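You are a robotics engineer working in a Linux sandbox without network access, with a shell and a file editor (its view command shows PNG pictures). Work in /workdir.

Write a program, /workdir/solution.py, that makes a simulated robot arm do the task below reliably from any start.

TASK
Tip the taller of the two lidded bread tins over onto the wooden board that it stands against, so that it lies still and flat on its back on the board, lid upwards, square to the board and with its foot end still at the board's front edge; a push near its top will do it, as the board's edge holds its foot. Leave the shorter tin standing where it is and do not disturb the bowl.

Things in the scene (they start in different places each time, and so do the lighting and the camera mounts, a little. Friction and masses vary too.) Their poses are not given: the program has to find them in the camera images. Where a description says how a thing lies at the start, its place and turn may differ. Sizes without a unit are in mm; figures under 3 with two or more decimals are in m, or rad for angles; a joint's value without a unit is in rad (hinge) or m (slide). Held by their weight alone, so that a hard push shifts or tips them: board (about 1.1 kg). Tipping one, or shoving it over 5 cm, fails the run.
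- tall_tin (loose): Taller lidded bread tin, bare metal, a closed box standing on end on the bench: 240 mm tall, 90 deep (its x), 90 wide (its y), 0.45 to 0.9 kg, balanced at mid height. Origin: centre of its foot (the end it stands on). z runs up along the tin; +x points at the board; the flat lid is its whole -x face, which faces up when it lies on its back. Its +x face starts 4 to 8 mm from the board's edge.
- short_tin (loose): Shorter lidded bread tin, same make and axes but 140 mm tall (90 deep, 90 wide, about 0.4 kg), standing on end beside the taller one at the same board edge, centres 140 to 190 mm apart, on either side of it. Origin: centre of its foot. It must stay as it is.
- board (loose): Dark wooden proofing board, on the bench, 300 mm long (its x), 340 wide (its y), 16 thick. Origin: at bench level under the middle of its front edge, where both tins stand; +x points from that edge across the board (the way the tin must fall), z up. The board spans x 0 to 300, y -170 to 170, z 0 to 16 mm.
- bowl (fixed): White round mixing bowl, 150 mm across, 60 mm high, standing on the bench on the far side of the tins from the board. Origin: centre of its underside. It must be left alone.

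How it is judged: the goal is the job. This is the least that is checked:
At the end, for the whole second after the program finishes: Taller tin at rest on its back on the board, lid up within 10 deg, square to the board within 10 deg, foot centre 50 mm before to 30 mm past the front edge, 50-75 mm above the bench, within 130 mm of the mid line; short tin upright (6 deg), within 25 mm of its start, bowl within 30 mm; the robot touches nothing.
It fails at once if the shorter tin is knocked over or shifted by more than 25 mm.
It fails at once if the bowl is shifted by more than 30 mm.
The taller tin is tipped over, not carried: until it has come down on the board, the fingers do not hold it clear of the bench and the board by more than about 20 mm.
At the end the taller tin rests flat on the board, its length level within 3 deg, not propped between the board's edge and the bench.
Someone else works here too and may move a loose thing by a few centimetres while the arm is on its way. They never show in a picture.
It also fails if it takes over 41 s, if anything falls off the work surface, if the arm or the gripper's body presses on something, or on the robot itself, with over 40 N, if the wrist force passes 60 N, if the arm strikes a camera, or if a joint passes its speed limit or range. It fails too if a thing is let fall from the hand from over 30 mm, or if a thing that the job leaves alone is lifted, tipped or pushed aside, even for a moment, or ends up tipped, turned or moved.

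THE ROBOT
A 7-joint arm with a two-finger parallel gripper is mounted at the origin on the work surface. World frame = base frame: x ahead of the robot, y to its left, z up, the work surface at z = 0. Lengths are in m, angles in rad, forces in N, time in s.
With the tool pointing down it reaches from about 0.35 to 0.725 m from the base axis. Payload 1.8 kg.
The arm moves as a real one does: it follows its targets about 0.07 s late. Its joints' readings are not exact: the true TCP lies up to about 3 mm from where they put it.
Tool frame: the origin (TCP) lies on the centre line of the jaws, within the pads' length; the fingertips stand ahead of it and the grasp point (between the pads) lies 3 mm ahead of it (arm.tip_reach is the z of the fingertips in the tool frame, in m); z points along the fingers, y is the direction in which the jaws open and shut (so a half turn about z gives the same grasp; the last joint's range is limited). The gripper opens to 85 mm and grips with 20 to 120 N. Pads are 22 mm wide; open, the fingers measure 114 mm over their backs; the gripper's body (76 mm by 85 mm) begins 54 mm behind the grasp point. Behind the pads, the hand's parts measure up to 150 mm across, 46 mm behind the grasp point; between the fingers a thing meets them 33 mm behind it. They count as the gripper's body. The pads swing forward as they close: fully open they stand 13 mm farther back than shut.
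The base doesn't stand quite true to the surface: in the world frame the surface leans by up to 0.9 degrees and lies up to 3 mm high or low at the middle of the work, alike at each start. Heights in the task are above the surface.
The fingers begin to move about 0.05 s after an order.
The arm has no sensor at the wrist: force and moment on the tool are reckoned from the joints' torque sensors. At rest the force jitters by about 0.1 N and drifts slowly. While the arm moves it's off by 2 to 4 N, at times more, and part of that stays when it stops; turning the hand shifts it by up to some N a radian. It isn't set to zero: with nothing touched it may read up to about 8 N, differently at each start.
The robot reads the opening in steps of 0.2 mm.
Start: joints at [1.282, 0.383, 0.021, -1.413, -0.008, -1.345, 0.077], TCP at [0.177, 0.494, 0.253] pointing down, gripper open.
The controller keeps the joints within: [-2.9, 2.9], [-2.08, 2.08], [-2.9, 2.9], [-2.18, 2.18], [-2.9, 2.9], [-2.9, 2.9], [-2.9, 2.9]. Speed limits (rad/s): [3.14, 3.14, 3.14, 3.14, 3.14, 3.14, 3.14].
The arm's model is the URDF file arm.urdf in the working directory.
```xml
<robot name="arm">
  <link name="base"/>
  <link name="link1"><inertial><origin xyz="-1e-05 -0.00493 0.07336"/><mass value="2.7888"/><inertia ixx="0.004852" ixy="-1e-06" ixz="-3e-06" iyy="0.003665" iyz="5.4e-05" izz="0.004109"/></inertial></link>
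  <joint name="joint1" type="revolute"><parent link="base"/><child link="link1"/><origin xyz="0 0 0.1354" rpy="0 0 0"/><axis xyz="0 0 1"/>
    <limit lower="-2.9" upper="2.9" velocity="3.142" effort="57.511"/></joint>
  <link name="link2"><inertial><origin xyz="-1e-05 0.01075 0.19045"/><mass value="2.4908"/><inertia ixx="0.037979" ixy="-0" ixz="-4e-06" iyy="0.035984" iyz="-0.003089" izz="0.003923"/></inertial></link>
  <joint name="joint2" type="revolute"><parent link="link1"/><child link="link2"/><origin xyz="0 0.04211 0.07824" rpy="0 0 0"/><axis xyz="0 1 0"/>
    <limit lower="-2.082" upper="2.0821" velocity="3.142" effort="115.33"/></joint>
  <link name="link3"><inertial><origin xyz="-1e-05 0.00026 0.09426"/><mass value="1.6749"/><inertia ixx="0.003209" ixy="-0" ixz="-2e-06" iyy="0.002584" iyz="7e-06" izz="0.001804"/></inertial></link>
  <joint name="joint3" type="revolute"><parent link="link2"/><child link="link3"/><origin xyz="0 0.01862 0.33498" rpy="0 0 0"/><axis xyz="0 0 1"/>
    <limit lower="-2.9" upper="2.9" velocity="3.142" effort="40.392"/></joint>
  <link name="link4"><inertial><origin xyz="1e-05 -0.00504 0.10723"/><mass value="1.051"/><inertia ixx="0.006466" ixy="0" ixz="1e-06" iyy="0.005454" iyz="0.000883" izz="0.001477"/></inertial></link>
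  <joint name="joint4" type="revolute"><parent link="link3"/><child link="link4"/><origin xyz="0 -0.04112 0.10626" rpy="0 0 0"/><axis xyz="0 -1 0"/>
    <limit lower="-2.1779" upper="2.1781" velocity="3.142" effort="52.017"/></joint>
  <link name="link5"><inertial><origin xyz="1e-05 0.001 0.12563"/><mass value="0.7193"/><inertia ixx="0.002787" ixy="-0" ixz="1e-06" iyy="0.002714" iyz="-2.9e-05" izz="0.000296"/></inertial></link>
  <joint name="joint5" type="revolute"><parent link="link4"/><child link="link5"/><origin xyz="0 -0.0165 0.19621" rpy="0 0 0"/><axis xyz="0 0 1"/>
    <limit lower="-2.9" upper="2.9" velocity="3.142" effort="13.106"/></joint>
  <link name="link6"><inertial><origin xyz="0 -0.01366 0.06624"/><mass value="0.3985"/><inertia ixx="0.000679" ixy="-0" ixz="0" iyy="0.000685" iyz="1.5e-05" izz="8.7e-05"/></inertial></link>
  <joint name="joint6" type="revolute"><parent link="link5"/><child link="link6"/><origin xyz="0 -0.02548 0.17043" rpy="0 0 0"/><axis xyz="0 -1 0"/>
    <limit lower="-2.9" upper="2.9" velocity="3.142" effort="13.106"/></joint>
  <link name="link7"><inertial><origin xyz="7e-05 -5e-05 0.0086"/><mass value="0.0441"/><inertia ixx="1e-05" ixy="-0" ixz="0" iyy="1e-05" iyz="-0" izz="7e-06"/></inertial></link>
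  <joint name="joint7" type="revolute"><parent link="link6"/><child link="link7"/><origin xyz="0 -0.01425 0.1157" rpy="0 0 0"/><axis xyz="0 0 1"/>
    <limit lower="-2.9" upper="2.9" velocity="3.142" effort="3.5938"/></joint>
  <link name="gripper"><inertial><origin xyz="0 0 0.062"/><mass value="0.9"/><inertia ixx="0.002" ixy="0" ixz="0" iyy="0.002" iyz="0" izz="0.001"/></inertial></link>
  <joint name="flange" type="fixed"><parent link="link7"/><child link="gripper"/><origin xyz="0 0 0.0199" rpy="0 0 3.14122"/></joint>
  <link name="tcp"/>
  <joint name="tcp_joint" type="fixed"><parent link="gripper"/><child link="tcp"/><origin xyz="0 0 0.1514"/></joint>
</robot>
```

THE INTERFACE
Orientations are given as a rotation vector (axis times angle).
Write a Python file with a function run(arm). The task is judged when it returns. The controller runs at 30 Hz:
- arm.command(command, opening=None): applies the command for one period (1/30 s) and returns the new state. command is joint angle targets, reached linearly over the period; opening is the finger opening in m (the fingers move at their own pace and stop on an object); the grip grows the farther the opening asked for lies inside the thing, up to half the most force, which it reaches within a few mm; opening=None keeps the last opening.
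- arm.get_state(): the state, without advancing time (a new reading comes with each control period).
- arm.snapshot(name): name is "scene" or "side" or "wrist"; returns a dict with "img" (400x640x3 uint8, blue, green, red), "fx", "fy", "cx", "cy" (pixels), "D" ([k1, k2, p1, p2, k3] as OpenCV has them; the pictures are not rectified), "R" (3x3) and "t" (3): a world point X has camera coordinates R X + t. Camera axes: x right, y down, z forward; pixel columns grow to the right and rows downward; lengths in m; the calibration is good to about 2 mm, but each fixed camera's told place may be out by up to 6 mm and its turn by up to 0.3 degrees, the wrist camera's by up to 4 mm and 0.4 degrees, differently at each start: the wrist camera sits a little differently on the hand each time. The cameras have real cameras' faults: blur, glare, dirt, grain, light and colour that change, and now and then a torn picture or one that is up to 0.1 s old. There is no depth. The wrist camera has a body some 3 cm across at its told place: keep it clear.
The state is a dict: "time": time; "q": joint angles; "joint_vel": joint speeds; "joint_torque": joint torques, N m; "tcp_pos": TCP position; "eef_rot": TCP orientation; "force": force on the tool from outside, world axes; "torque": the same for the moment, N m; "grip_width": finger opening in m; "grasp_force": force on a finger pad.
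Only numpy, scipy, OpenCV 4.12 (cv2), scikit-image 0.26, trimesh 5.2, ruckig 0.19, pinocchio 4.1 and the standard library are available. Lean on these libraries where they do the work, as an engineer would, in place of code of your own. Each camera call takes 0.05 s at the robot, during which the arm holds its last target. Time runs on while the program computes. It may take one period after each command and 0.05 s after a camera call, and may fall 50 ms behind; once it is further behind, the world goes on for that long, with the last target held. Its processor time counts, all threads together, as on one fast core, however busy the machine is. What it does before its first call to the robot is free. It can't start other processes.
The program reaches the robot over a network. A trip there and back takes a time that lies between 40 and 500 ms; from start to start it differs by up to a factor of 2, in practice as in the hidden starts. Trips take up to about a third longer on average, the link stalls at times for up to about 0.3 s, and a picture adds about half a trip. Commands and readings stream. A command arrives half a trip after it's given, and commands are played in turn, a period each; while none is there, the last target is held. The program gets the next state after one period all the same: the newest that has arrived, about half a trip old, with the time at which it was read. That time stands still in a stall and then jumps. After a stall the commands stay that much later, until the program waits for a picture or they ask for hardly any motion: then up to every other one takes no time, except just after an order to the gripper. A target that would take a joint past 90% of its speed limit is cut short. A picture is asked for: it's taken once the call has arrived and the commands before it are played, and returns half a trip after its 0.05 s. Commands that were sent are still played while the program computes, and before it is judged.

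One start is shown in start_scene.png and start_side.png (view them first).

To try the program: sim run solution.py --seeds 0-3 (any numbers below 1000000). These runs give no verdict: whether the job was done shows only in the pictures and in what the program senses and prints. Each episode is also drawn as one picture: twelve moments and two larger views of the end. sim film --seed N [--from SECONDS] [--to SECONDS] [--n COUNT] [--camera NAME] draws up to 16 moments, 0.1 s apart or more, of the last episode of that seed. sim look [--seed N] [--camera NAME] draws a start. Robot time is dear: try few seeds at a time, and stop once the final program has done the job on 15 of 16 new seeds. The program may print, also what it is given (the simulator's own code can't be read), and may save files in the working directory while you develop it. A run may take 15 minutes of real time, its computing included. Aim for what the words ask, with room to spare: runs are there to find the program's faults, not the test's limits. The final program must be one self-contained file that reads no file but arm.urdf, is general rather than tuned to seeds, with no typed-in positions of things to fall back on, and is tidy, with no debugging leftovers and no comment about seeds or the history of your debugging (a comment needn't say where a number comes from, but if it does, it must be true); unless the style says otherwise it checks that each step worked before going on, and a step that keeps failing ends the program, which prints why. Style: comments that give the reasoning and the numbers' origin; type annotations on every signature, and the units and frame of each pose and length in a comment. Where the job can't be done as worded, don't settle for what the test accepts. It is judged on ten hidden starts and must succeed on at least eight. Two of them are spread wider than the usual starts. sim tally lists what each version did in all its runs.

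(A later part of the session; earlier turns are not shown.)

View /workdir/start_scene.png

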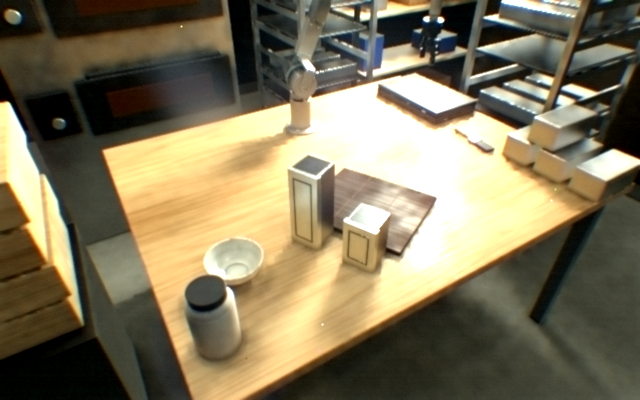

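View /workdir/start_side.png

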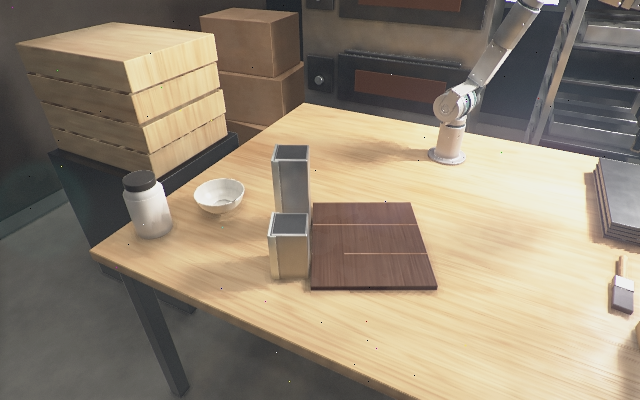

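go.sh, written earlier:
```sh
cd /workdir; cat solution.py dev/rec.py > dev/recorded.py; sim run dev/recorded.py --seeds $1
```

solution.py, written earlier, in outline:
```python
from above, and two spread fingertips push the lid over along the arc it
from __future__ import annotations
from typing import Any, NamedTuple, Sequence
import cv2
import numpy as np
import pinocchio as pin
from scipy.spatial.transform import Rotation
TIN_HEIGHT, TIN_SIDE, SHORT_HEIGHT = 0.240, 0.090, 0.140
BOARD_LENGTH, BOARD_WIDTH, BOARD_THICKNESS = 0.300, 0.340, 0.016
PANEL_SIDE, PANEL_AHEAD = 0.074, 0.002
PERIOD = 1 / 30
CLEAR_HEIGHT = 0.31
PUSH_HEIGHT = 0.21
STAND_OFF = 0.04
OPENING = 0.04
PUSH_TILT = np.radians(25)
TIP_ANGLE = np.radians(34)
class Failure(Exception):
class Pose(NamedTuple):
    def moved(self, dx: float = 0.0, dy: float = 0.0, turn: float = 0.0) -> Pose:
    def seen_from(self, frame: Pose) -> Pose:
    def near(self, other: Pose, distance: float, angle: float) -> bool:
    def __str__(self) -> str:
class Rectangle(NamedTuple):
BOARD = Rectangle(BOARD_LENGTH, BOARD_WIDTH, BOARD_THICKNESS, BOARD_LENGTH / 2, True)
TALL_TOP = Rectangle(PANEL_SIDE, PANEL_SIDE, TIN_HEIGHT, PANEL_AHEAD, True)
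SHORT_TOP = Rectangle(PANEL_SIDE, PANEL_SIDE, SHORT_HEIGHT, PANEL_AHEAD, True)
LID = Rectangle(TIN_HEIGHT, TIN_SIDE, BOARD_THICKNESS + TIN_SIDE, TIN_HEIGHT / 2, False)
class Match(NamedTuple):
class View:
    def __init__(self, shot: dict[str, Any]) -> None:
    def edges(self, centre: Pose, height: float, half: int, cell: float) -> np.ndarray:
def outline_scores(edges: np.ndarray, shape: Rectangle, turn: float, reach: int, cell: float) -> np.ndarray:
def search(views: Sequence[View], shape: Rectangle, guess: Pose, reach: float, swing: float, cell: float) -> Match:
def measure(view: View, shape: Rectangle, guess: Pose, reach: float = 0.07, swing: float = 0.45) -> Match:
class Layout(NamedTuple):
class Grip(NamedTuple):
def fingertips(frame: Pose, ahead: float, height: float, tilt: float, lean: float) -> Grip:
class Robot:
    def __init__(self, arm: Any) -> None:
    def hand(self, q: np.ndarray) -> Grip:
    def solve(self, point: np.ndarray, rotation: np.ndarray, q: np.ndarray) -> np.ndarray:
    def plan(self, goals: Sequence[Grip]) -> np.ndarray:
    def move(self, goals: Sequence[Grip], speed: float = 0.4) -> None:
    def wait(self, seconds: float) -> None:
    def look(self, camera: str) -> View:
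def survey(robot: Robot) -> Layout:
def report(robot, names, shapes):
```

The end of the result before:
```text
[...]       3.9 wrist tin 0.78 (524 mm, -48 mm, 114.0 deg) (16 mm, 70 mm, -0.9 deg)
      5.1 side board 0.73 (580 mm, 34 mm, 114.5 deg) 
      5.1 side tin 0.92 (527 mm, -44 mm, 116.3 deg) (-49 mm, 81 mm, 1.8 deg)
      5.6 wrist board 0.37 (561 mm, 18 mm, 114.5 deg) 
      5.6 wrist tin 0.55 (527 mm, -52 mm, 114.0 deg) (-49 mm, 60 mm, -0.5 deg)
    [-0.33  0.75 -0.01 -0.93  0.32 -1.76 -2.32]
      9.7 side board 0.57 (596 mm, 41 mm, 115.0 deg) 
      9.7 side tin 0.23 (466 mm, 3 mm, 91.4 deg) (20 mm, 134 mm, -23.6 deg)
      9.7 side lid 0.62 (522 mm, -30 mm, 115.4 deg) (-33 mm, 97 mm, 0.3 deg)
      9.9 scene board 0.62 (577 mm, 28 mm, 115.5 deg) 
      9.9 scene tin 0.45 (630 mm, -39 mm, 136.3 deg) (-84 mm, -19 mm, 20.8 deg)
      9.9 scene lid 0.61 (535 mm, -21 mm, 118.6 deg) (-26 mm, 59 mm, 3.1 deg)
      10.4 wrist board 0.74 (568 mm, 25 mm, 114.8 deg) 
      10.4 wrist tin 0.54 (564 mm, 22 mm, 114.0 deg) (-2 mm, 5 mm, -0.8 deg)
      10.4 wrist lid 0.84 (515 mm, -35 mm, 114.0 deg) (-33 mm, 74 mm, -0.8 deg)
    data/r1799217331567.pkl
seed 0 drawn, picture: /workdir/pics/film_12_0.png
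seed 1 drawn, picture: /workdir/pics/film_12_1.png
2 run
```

```bash
cd /workdir; cat > dev/show.py <<'E'
import cv2,numpy as np,pickle,sys
T=[]
for f in sys.argv[2:]:
    T+=[c['img'] for c in pickle.load(open(f,'rb')) if c['name'] in sys.argv[1].split(',')]
while len(T)%3: T.append(T[0]*0)
cv2.imwrite('m.png',np.vstack([np.hstack(T[i:i+3]) for i in range(0,len(T),3)]))
E
python3 dev/show.py wrist data/r1799217331896.pkl data/r1799217331567.pkl; sim film --seed 0 --from 7.2 --to 9.6 --n 16 --camera side
```

View /workdir/m.png

View /workdir/pics/film_12_0.png

```text
picture: /workdir/pics/part_0_0.png
```

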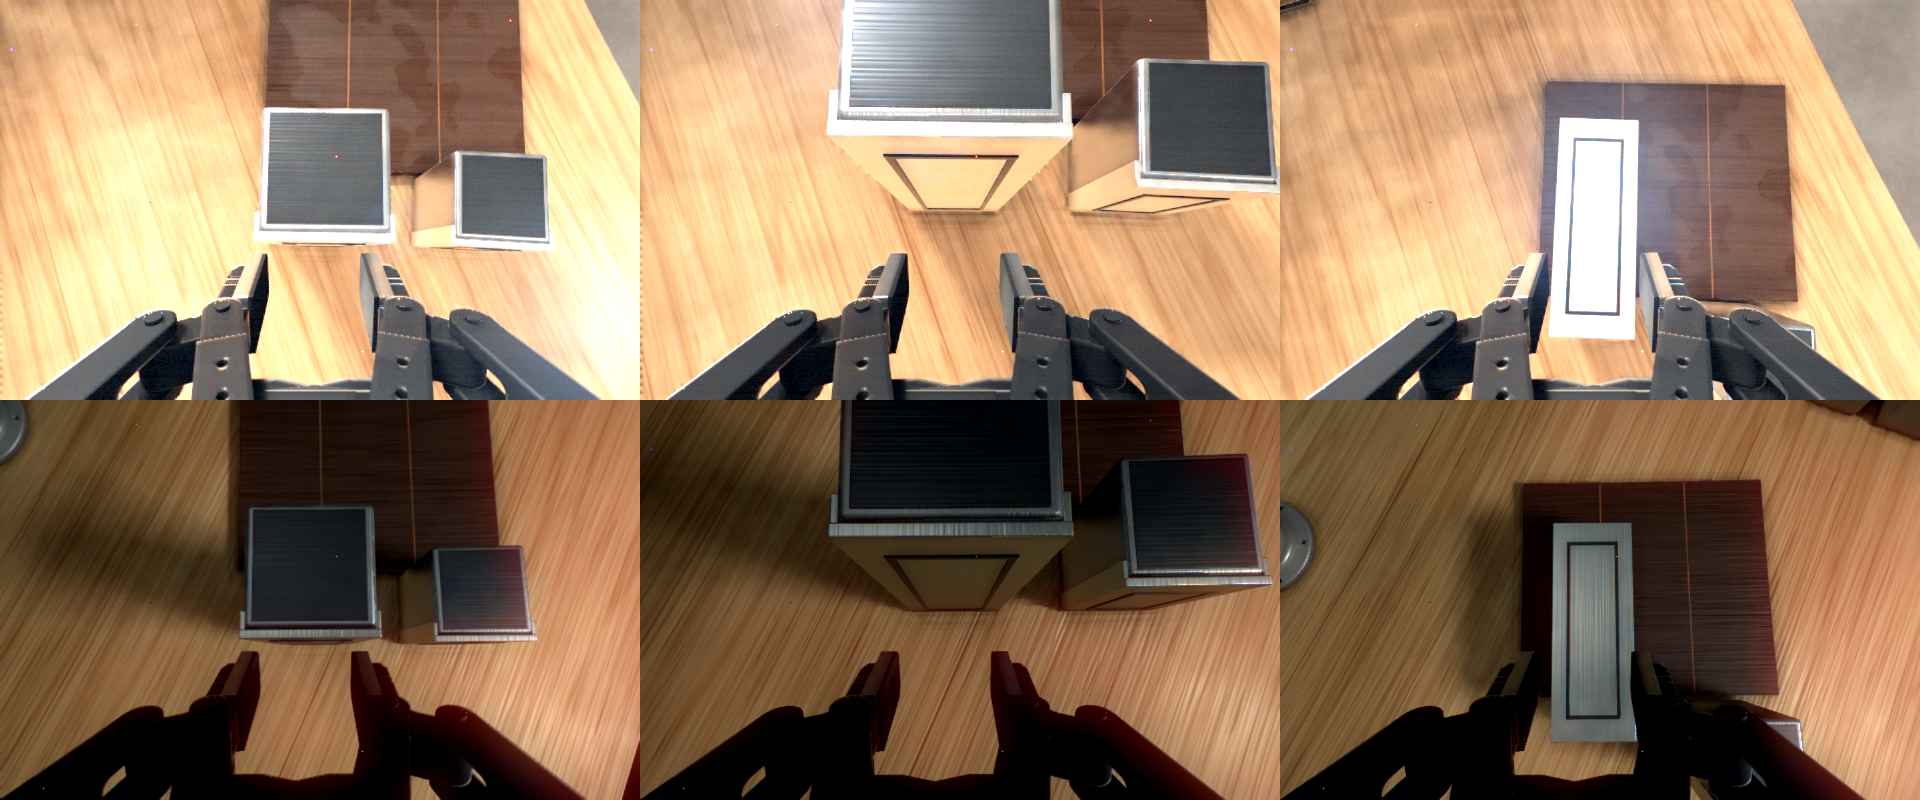

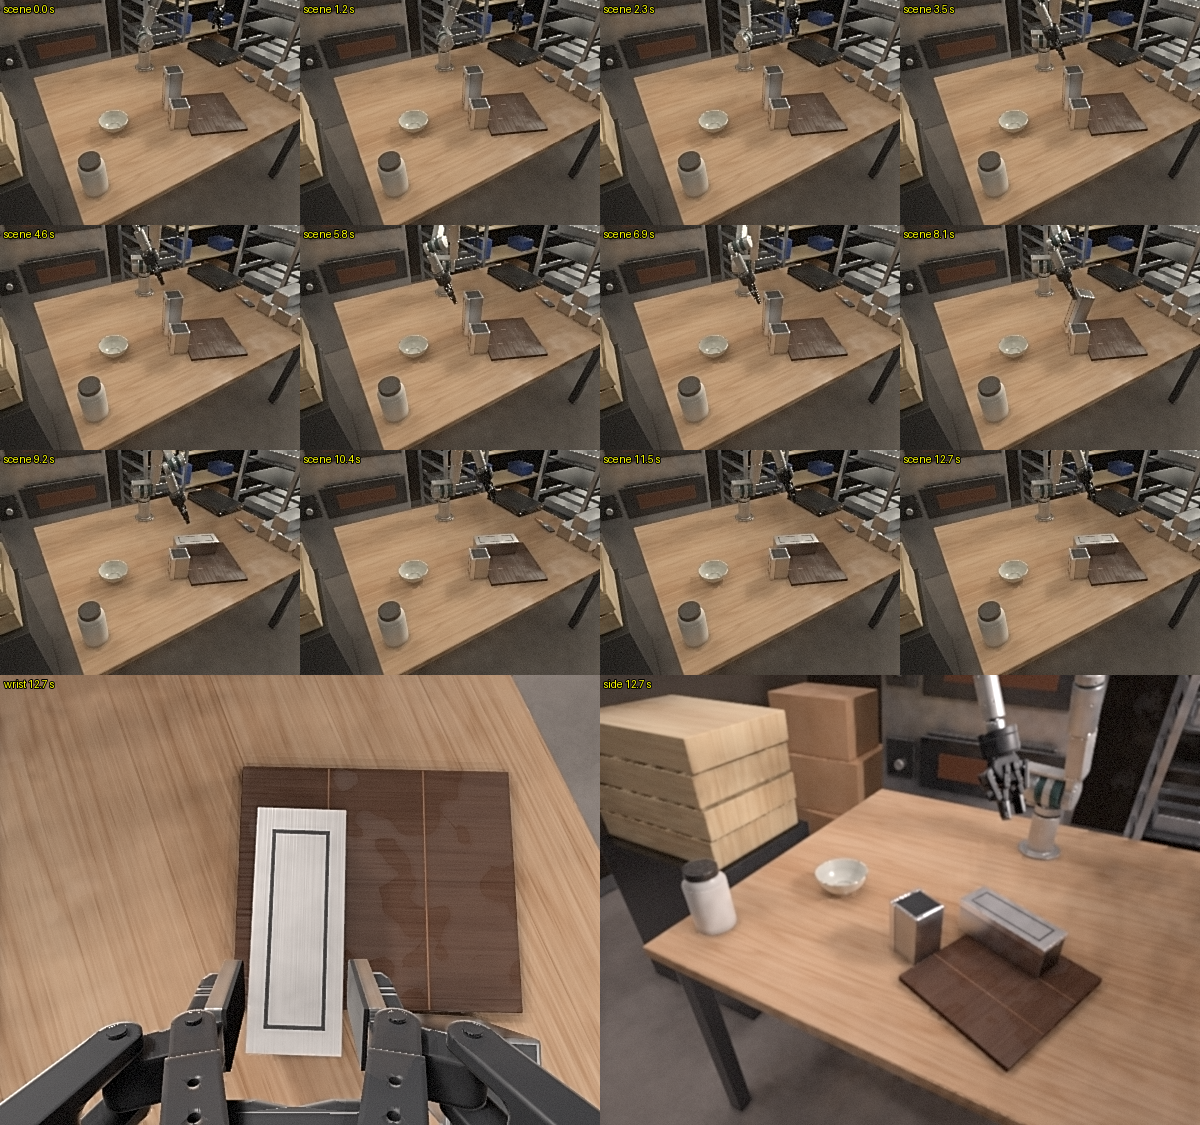

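View /workdir/pics/part_0_0.png

```bash
cd /workdir; sh dev/go.sh 2-7 | grep -v -e 'wrist board 0.[2345]' -e 'scene' -e drawn
```

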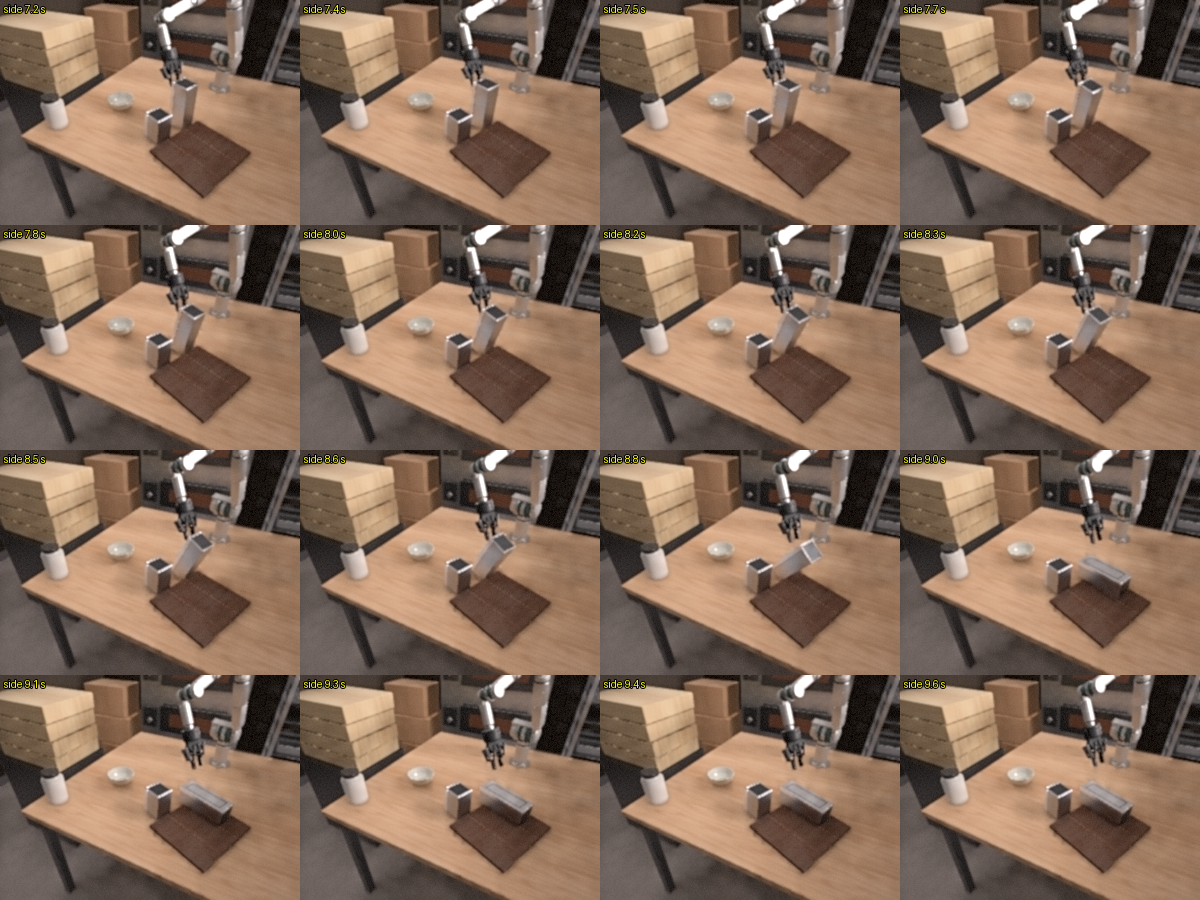

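```text
seed 2: ran (12.13 s, 0.63 s of it while the program computed)
  peaks (forces smoothed over 0.04 s; joint_speed as a share of its limit): {'wrist_N': 3.45, 'joint_speed': 0.46}
  printed:
    survey 0.6712926626205444 (627 mm, -151 mm, 72.0 deg) [0.8221197724342346, 0.3930792808532715] (522 mm, -164 mm, 72.0 deg) (-45 mm, 96 mm, 0.0 deg)
      3.5 side board 0.71 (630 mm, -142 mm, 72.0 deg) 
      3.5 side tin 0.94 (530 mm, -163 mm, 70.9 deg) (-51 mm, 89 mm, -1.1 deg)
      4.0 wrist tin 0.96 (513 mm, -173 mm, 69.7 deg) (2 mm, 87 mm, -1.8 deg)
      5.3 side board 0.71 (630 mm, -142 mm, 72.0 deg) 
      5.3 side tin 0.94 (529 mm, -163 mm, 69.7 deg) (-51 mm, 89 mm, -2.3 deg)
      5.8 wrist tin 0.53 (564 mm, -234 mm, 92.1 deg) (-85 mm, -19 mm, 22.3 deg)
    [-0.64  0.55 -0.04 -1.28  0.44 -1.47 -1.97]
      10.0 side board 0.68 (631 mm, -143 mm, 72.3 deg) 
      10.0 side tin 0.12 (415 mm, -171 mm, 40.5 deg) (-93 mm, 198 mm, -31.8 deg)
      10.0 side lid 0.71 (534 mm, -151 mm, 71.9 deg) (-37 mm, 91 mm, -0.4 deg)
      10.8 wrist board 0.79 (608 mm, -154 mm, 71.0 deg) 
      10.8 wrist tin 0.47 (602 mm, -148 mm, 63.5 deg) (3 mm, 8 mm, -7.5 deg)
      10.8 wrist lid 0.88 (517 mm, -159 mm, 71.1 deg) (-35 mm, 85 mm, 0.1 deg)
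    data/r1799217440325.pkl
seed 3: ran (11.82 s, 0.62 s of it while the program computed)
  peaks (forces smoothed over 0.04 s; joint_speed as a share of its limit): {'wrist_N': 3.43, 'joint_speed': 0.47}
  printed:
    survey 0.7600181698799133 (499 mm, -34 mm, 94.5 deg) [0.3733104467391968, 0.8932923674583435] (424 mm, -85 mm, 94.5 deg) (-45 mm, 78 mm, 0.0 deg)
      3.4 side board 0.81 (503 mm, -27 mm, 96.0 deg) 
      3.4 side tin 0.92 (423 mm, -81 mm, 94.5 deg) (-46 mm, 85 mm, -1.5 deg)
      3.9 wrist tin 0.97 (422 mm, -86 mm, 94.5 deg) (29 mm, 72 mm, -1.3 deg)
      5.1 side board 0.81 (503 mm, -27 mm, 96.0 deg) 
      5.1 side tin 0.91 (423 mm, -81 mm, 95.6 deg) (-46 mm, 85 mm, -0.4 deg)
      5.6 wrist tin 0.52 (492 mm, -124 mm, 120.3 deg) (-92 mm, -4 mm, 24.6 deg)
    [-0.51  0.46 -0.07 -1.42  0.37 -1.53 -2.29]
      9.7 side board 0.78 (503 mm, -26 mm, 96.0 deg) 
      9.7 side tin 0.17 (407 mm, -74 mm, 84.6 deg) (-38 mm, 100 mm, -11.4 deg)
      9.7 side lid 0.76 (422 mm, -59 mm, 95.6 deg) (-25 mm, 84 mm, -0.4 deg)
      10.5 wrist board 0.70 (487 mm, -30 mm, 96.0 deg) 
      10.5 wrist tin 0.44 (492 mm, -38 mm, 97.9 deg) (-9 mm, -4 mm, 2.0 deg)
      10.5 wrist lid 0.92 (416 mm, -65 mm, 95.2 deg) (-27 mm, 74 mm, -0.8 deg)
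    data/r1799217439997.pkl
seed 4: ran (11.55 s, 0.61 s of it while the program computed)
  peaks (forces smoothed over 0.04 s; joint_speed as a share of its limit): {'wrist_N': 3.7, 'joint_speed': 0.45}
  printed:
    survey 0.5718740820884705 (589 mm, 56 mm, 70.5 deg) [0.7301257252693176, 0.4566950798034668] (489 mm, 44 mm, 70.5 deg) (-45 mm, 90 mm, 0.0 deg)
      3.0 side board 0.60 (595 mm, 62 mm, 71.3 deg) 
      3.0 side tin 0.92 (491 mm, 43 mm, 70.5 deg) (-51 mm, 93 mm, -0.8 deg)
      3.5 wrist tin 0.94 (491 mm, 49 mm, 70.5 deg) (22 mm, 84 mm, -0.7 deg)
      4.8 side board 0.59 (596 mm, 61 mm, 71.5 deg) 
      4.8 side tin 0.91 (491 mm, 43 mm, 70.5 deg) (-50 mm, 93 mm, -1.0 deg)
      5.3 wrist tin 0.52 (489 mm, 44 mm, 70.5 deg) (-51 mm, 48 mm, 0.7 deg)
    [-0.22  0.28 -0.1  -1.69  0.5  -1.21 -1.73]
      9.4 side board 0.66 (604 mm, 58 mm, 71.5 deg) 
      9.4 side tin 0.30 (458 mm, 19 mm, 72.8 deg) (-84 mm, 126 mm, 1.3 deg)
      9.4 side lid 0.61 (495 mm, 61 mm, 71.3 deg) (-32 mm, 104 mm, -0.2 deg)
      10.2 wrist board 0.70 (583 mm, 67 mm, 70.5 deg) 
      10.2 wrist tin 0.53 (581 mm, 85 mm, 70.5 deg) (16 mm, 8 mm, 0.0 deg)
      10.2 wrist lid 0.96 (495 mm, 64 mm, 70.5 deg) (-32 mm, 82 mm, 0.0 deg)
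    data/r1799217439605.pkl
seed 5: ran (11.82 s, 0.61 s of it while the program computed)
  peaks (forces smoothed over 0.04 s; joint_speed as a share of its limit): {'wrist_N': 4.4, 'joint_speed': 0.65}
  printed:
    survey 0.6407566070556641 (477 mm, 78 mm, 81.0 deg) [0.8997926712036133, 0.4744309186935425] (544 mm, 19 mm, 81.0 deg) (-48 mm, -75 mm, 0.0 deg)
      3.3 side board 0.82 (482 mm, 82 mm, 81.0 deg) 
      3.3 side tin 0.88 (546 mm, 18 mm, 82.1 deg) (-53 mm, -73 mm, 1.1 deg)
      3.8 wrist tin 0.97 (551 mm, 24 mm, 79.9 deg) (23 mm, -91 mm, 0.3 deg)
      5.0 side board 0.82 (482 mm, 82 mm, 81.0 deg) 
      5.0 side tin 0.87 (546 mm, 18 mm, 82.1 deg) (-53 mm, -73 mm, 1.1 deg)
      5.5 wrist tin 0.53 (551 mm, 19 mm, 79.9 deg) (-52 mm, -45 mm, -0.4 deg)
    [-0.28  0.48 -0.04 -1.39  0.46 -1.36 -1.83]
      9.6 side board 0.74 (483 mm, 84 mm, 81.5 deg) 
      9.6 side tin 0.74 (531 mm, 69 mm, 82.1 deg) (-7 mm, -50 mm, 0.7 deg)
      9.6 side lid 0.81 (554 mm, 37 mm, 82.0 deg) (-36 mm, -77 mm, 0.5 deg)
      10.4 wrist board 0.72 (473 mm, 89 mm, 81.0 deg) 
      10.4 wrist tin 0.46 (634 mm, 62 mm, 73.2 deg) (-2 mm, -164 mm, -7.8 deg)
      10.4 wrist lid 0.87 (551 mm, 16 mm, 80.7 deg) (-60 mm, -88 mm, -0.3 deg)
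    data/r1799217439639.pkl
seed 6: ran (13.18 s, 0.62 s of it while the program computed)
  peaks (forces smoothed over 0.04 s; joint_speed as a share of its limit): {'wrist_N': 3.75, 'joint_speed': 0.44}
  printed:
    survey 0.6476791501045227 (579 mm, -26 mm, 87.0 deg) [0.6719046831130981, 0.48446395993232727] (636 mm, -80 mm, 87.0 deg) (-51 mm, -60 mm, 0.0 deg)
      4.0 side board 0.72 (572 mm, -25 mm, 85.7 deg) 
      4.0 side tin 0.95 (636 mm, -79 mm, 85.9 deg) (-49 mm, -67 mm, 0.1 deg)
      4.6 wrist tin 0.95 (637 mm, -85 mm, 84.9 deg) (24 mm, -78 mm, 2.1 deg)
      5.9 side board 0.72 (572 mm, -25 mm, 85.5 deg) 
      5.9 side tin 0.95 (636 mm, -79 mm, 84.9 deg) (-48 mm, -68 mm, -0.6 deg)
      6.6 wrist tin 0.55 (637 mm, -90 mm, 84.9 deg) (-50 mm, -68 mm, -0.6 deg)
    [-0.41  0.82 -0.01 -0.79  0.42 -1.67 -1.89]
      10.8 side board 0.73 (573 mm, -24 mm, 85.8 deg) 
      10.8 side tin 0.55 (632 mm, -24 mm, 88.4 deg) (4 mm, -60 mm, 2.6 deg)
      10.8 side lid 0.88 (641 mm, -66 mm, 86.3 deg) (-37 mm, -71 mm, 0.5 deg)
      11.8 wrist board 0.61 (560 mm, -30 mm, 86.0 deg) 
      11.8 wrist tin 0.46 (722 mm, -53 mm, 68.8 deg) (-12 mm, -163 mm, -17.1 deg)
      11.8 wrist lid 0.93 (639 mm, -74 mm, 86.0 deg) (-38 mm, -82 mm, 0.0 deg)
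    data/r1799217452086.pkl
seed 7: ran (11.67 s, 0.6 s of it while the program computed)
  peaks (forces smoothed over 0.04 s; joint_speed as a share of its limit): {'wrist_N': 8.37, 'joint_speed': 0.51}
  printed:
    survey 0.6486290097236633 (567 mm, 168 mm, 78.0 deg) [0.7637232542037964, 0.4165579676628113] (460 mm, 139 mm, 78.0 deg) (-51 mm, 99 mm, 0.0 deg)
      2.9 side board 0.79 (565 mm, 167 mm, 78.0 deg) 
      2.9 side tin 0.94 (463 mm, 136 mm, 80.3 deg) (-51 mm, 93 mm, 2.3 deg)
      3.5 wrist tin 0.88 (468 mm, 137 mm, 79.1 deg) (21 mm, 82 mm, 0.7 deg)
      4.7 side board 0.79 (565 mm, 167 mm, 78.0 deg) 
      4.7 side tin 0.94 (464 mm, 137 mm, 79.1 deg) (-50 mm, 93 mm, 1.1 deg)
      5.3 wrist tin 0.47 (526 mm, 82 mm, 101.5 deg) (-91 mm, -10 mm, 22.2 deg)
    [-0.04  0.25 -0.1  -1.72  0.5  -1.19 -1.71]
      9.4 side board 0.73 (567 mm, 168 mm, 78.8 deg) 
      9.4 side tin 0.20 (459 mm, 49 mm, 56.8 deg) (-137 mm, 83 mm, -22.0 deg)
      9.4 side lid 0.56 (486 mm, 144 mm, 78.5 deg) (-40 mm, 75 mm, -0.3 deg)
      10.3 wrist board 0.71 (559 mm, 167 mm, 78.2 deg) 
      10.3 wrist tin 0.41 (545 mm, 185 mm, 81.4 deg) (15 mm, 17 mm, 3.2 deg)
      10.3 wrist lid 0.95 (466 mm, 146 mm, 77.8 deg) (-40 mm, 86 mm, -0.5 deg)
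    data/r1799217451058.pkl
6 run
```

```bash
cd /workdir; cat > dev/t2.py <<'E'
import sys; sys.path.insert(0,'dev')
import cv2,numpy as np,pickle,glob
T=[];U=[]
for f in sorted(glob.glob('data/r*.pkl')):
    o=pickle.load(open(f,'rb')); w=[c for c in o if c['name']=='wrist']; s=[c for c in o if c['name']=='side']
    T+=[w[0]['img'][:,80:560],w[-1]['img'][:,80:560]]
    U.append(cv2.absdiff(s[0]['img'],s[2]['img'])[:,120:600]*2)
cv2.imwrite('m.png',np.vstack([np.hstack(T[i:i+4]) for i in range(0,16,4)]))
cv2.imwrite('m2.png',np.vstack([np.hstack(U[i:i+4]) for i in range(0,8,4)]))
E
python3 dev/t2.py
```

View /workdir/m.png

View /workdir/m2.png

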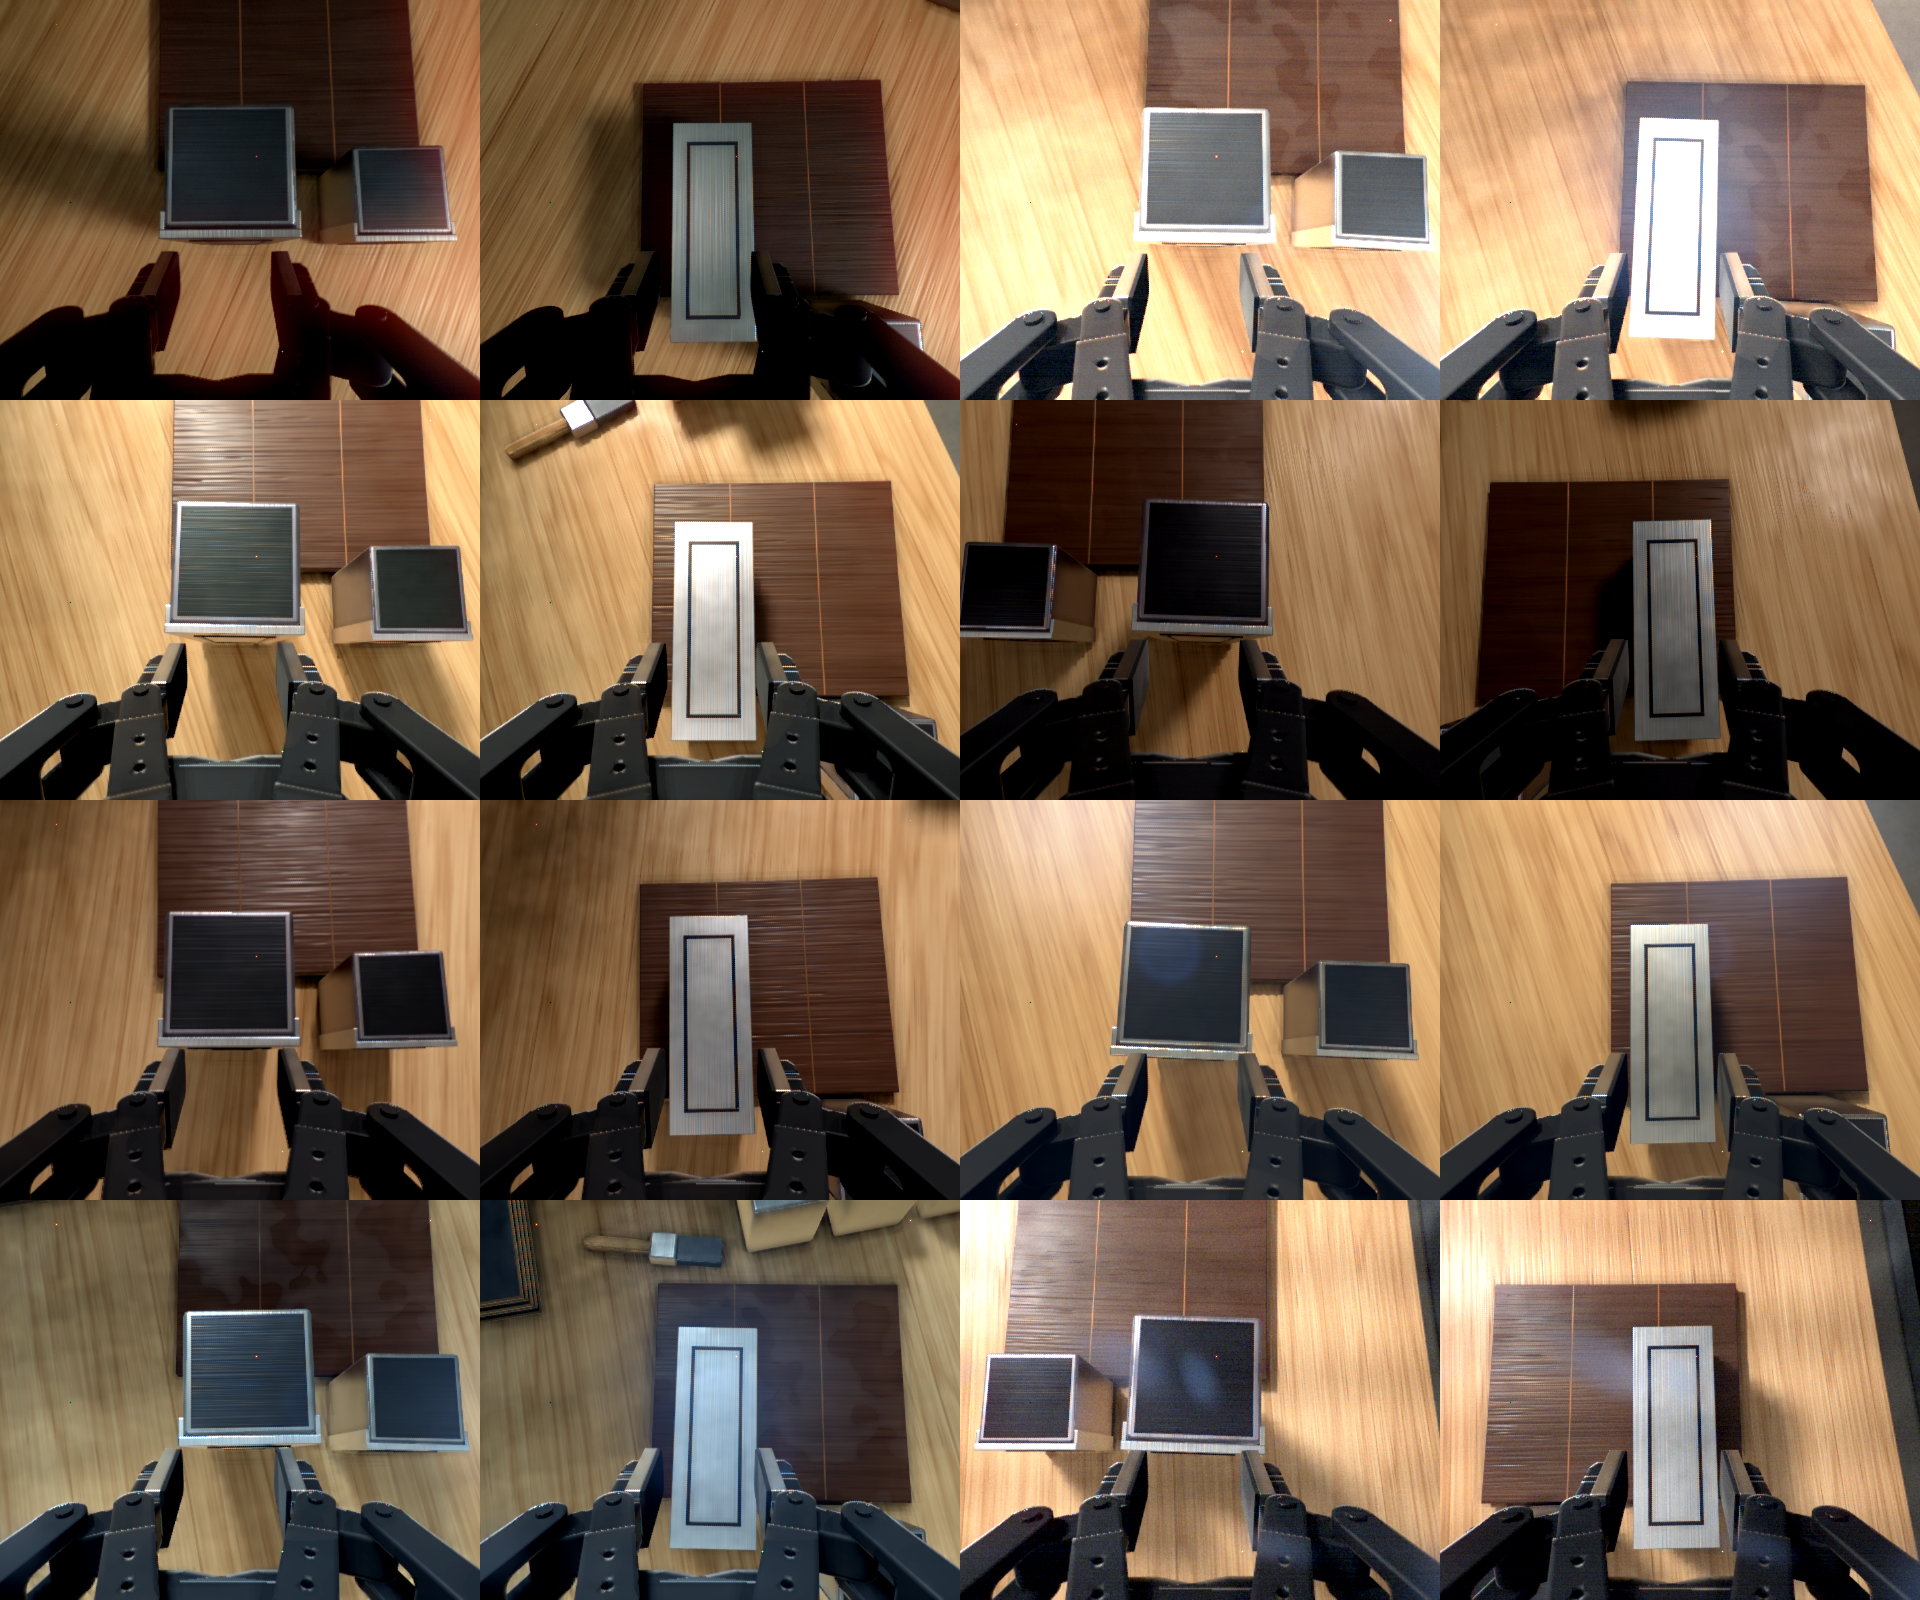

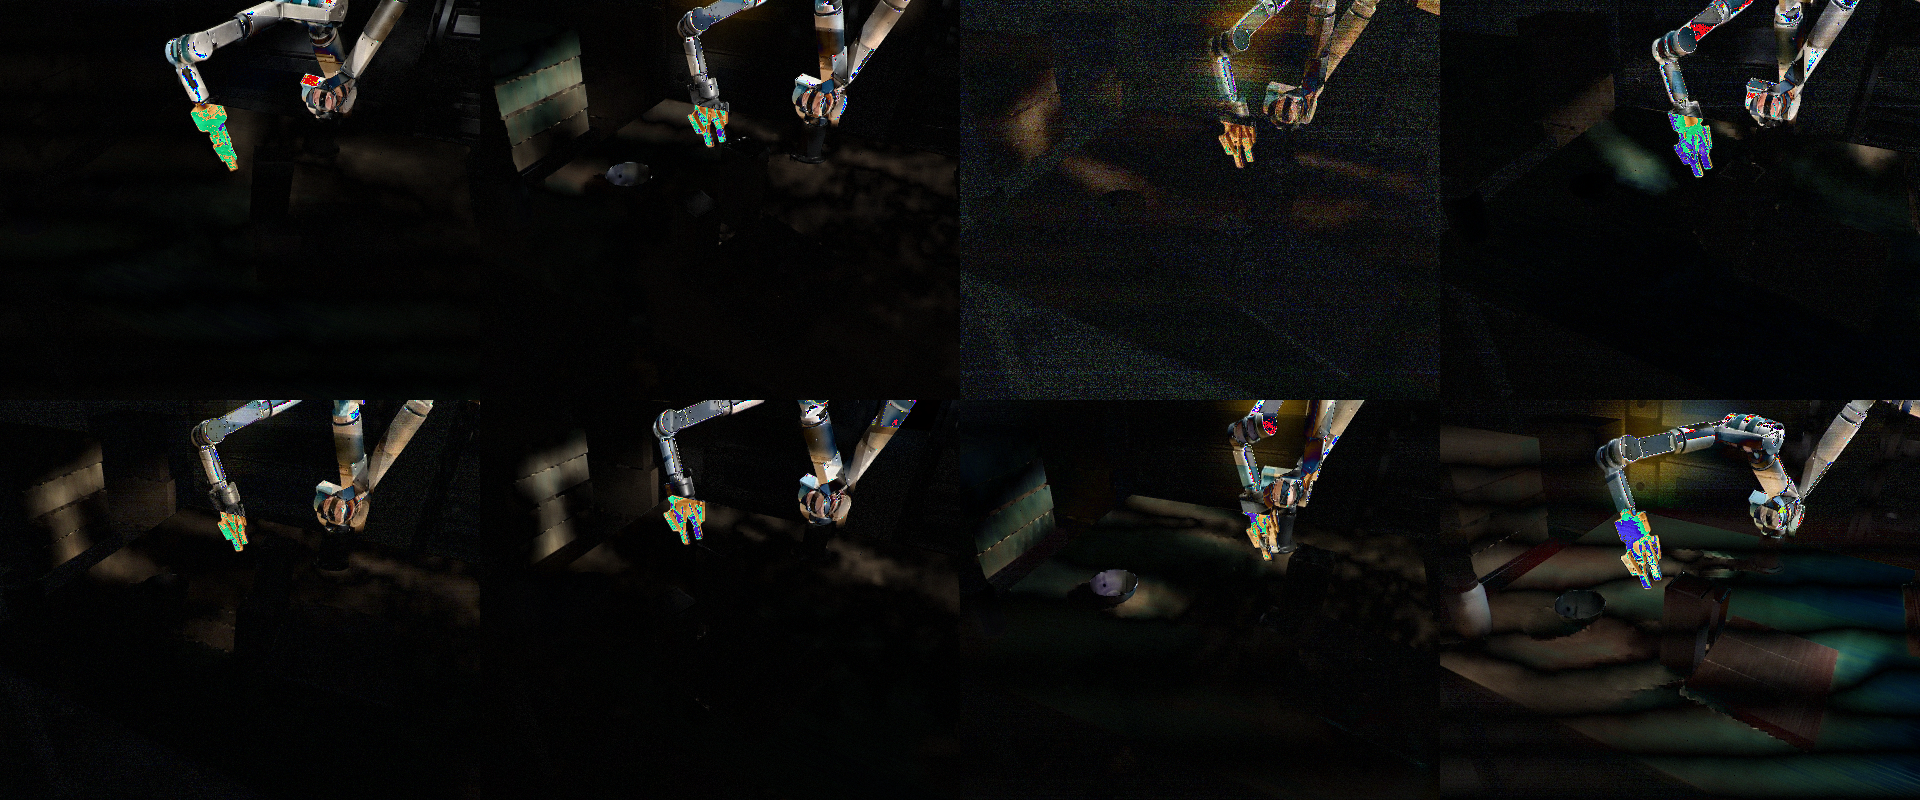

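```bash
cd /workdir; cat > dev/t3.py <<'E'
import sys; sys.path.insert(0,'.')
from solution import *
import pickle,glob
for f in sorted(glob.glob('data/r*.pkl'))[:4]:
    o=pickle.load(open(f,'rb')); w=[c for c in o if c['name']=='wrist']
    for c,label,h,Ls,Ws in((w[-1],'groove',.106,np.arange(.184,.204,.002),np.arange(.052,.066,.002)),(w[0],'panel',.24,np.arange(.068,.082,.002),np.arange(.068,.082,.002))):
        v=View(c); p=-c['R'].T@c['t']; yaw=np.arctan2(-c['R'][1,1],-c['R'][1,0]); g=Pose(p[0],p[1],yaw)
        g=search([v],Rectangle(Ls[3],Ws[3],h,0,True),g,.08,.1,.0015).pose
        r=max((search([v],Rectangle(L,W,h,0,True),g,.008,.02,.001).score,round(L,3),round(W,3)) for L in Ls for W in Ws); print(label,r)
E
python3 dev/t3.py
```

```text
groove (0.973193883895874, np.float64(0.196), np.float64(0.058))
panel (0.9510546326637268, np.float64(0.074), np.float64(0.074))
groove (0.9277055859565735, np.float64(0.194), np.float64(0.058))
panel (0.9650683403015137, np.float64(0.074), np.float64(0.074))
groove (0.9756653308868408, np.float64(0.194), np.float64(0.058))
panel (0.9621835947036743, np.float64(0.074), np.float64(0.074))
groove (0.9863166213035583, np.float64(0.196), np.float64(0.058))
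panel (0.9825627207756042, np.float64(0.074), np.float64(0.074))
```

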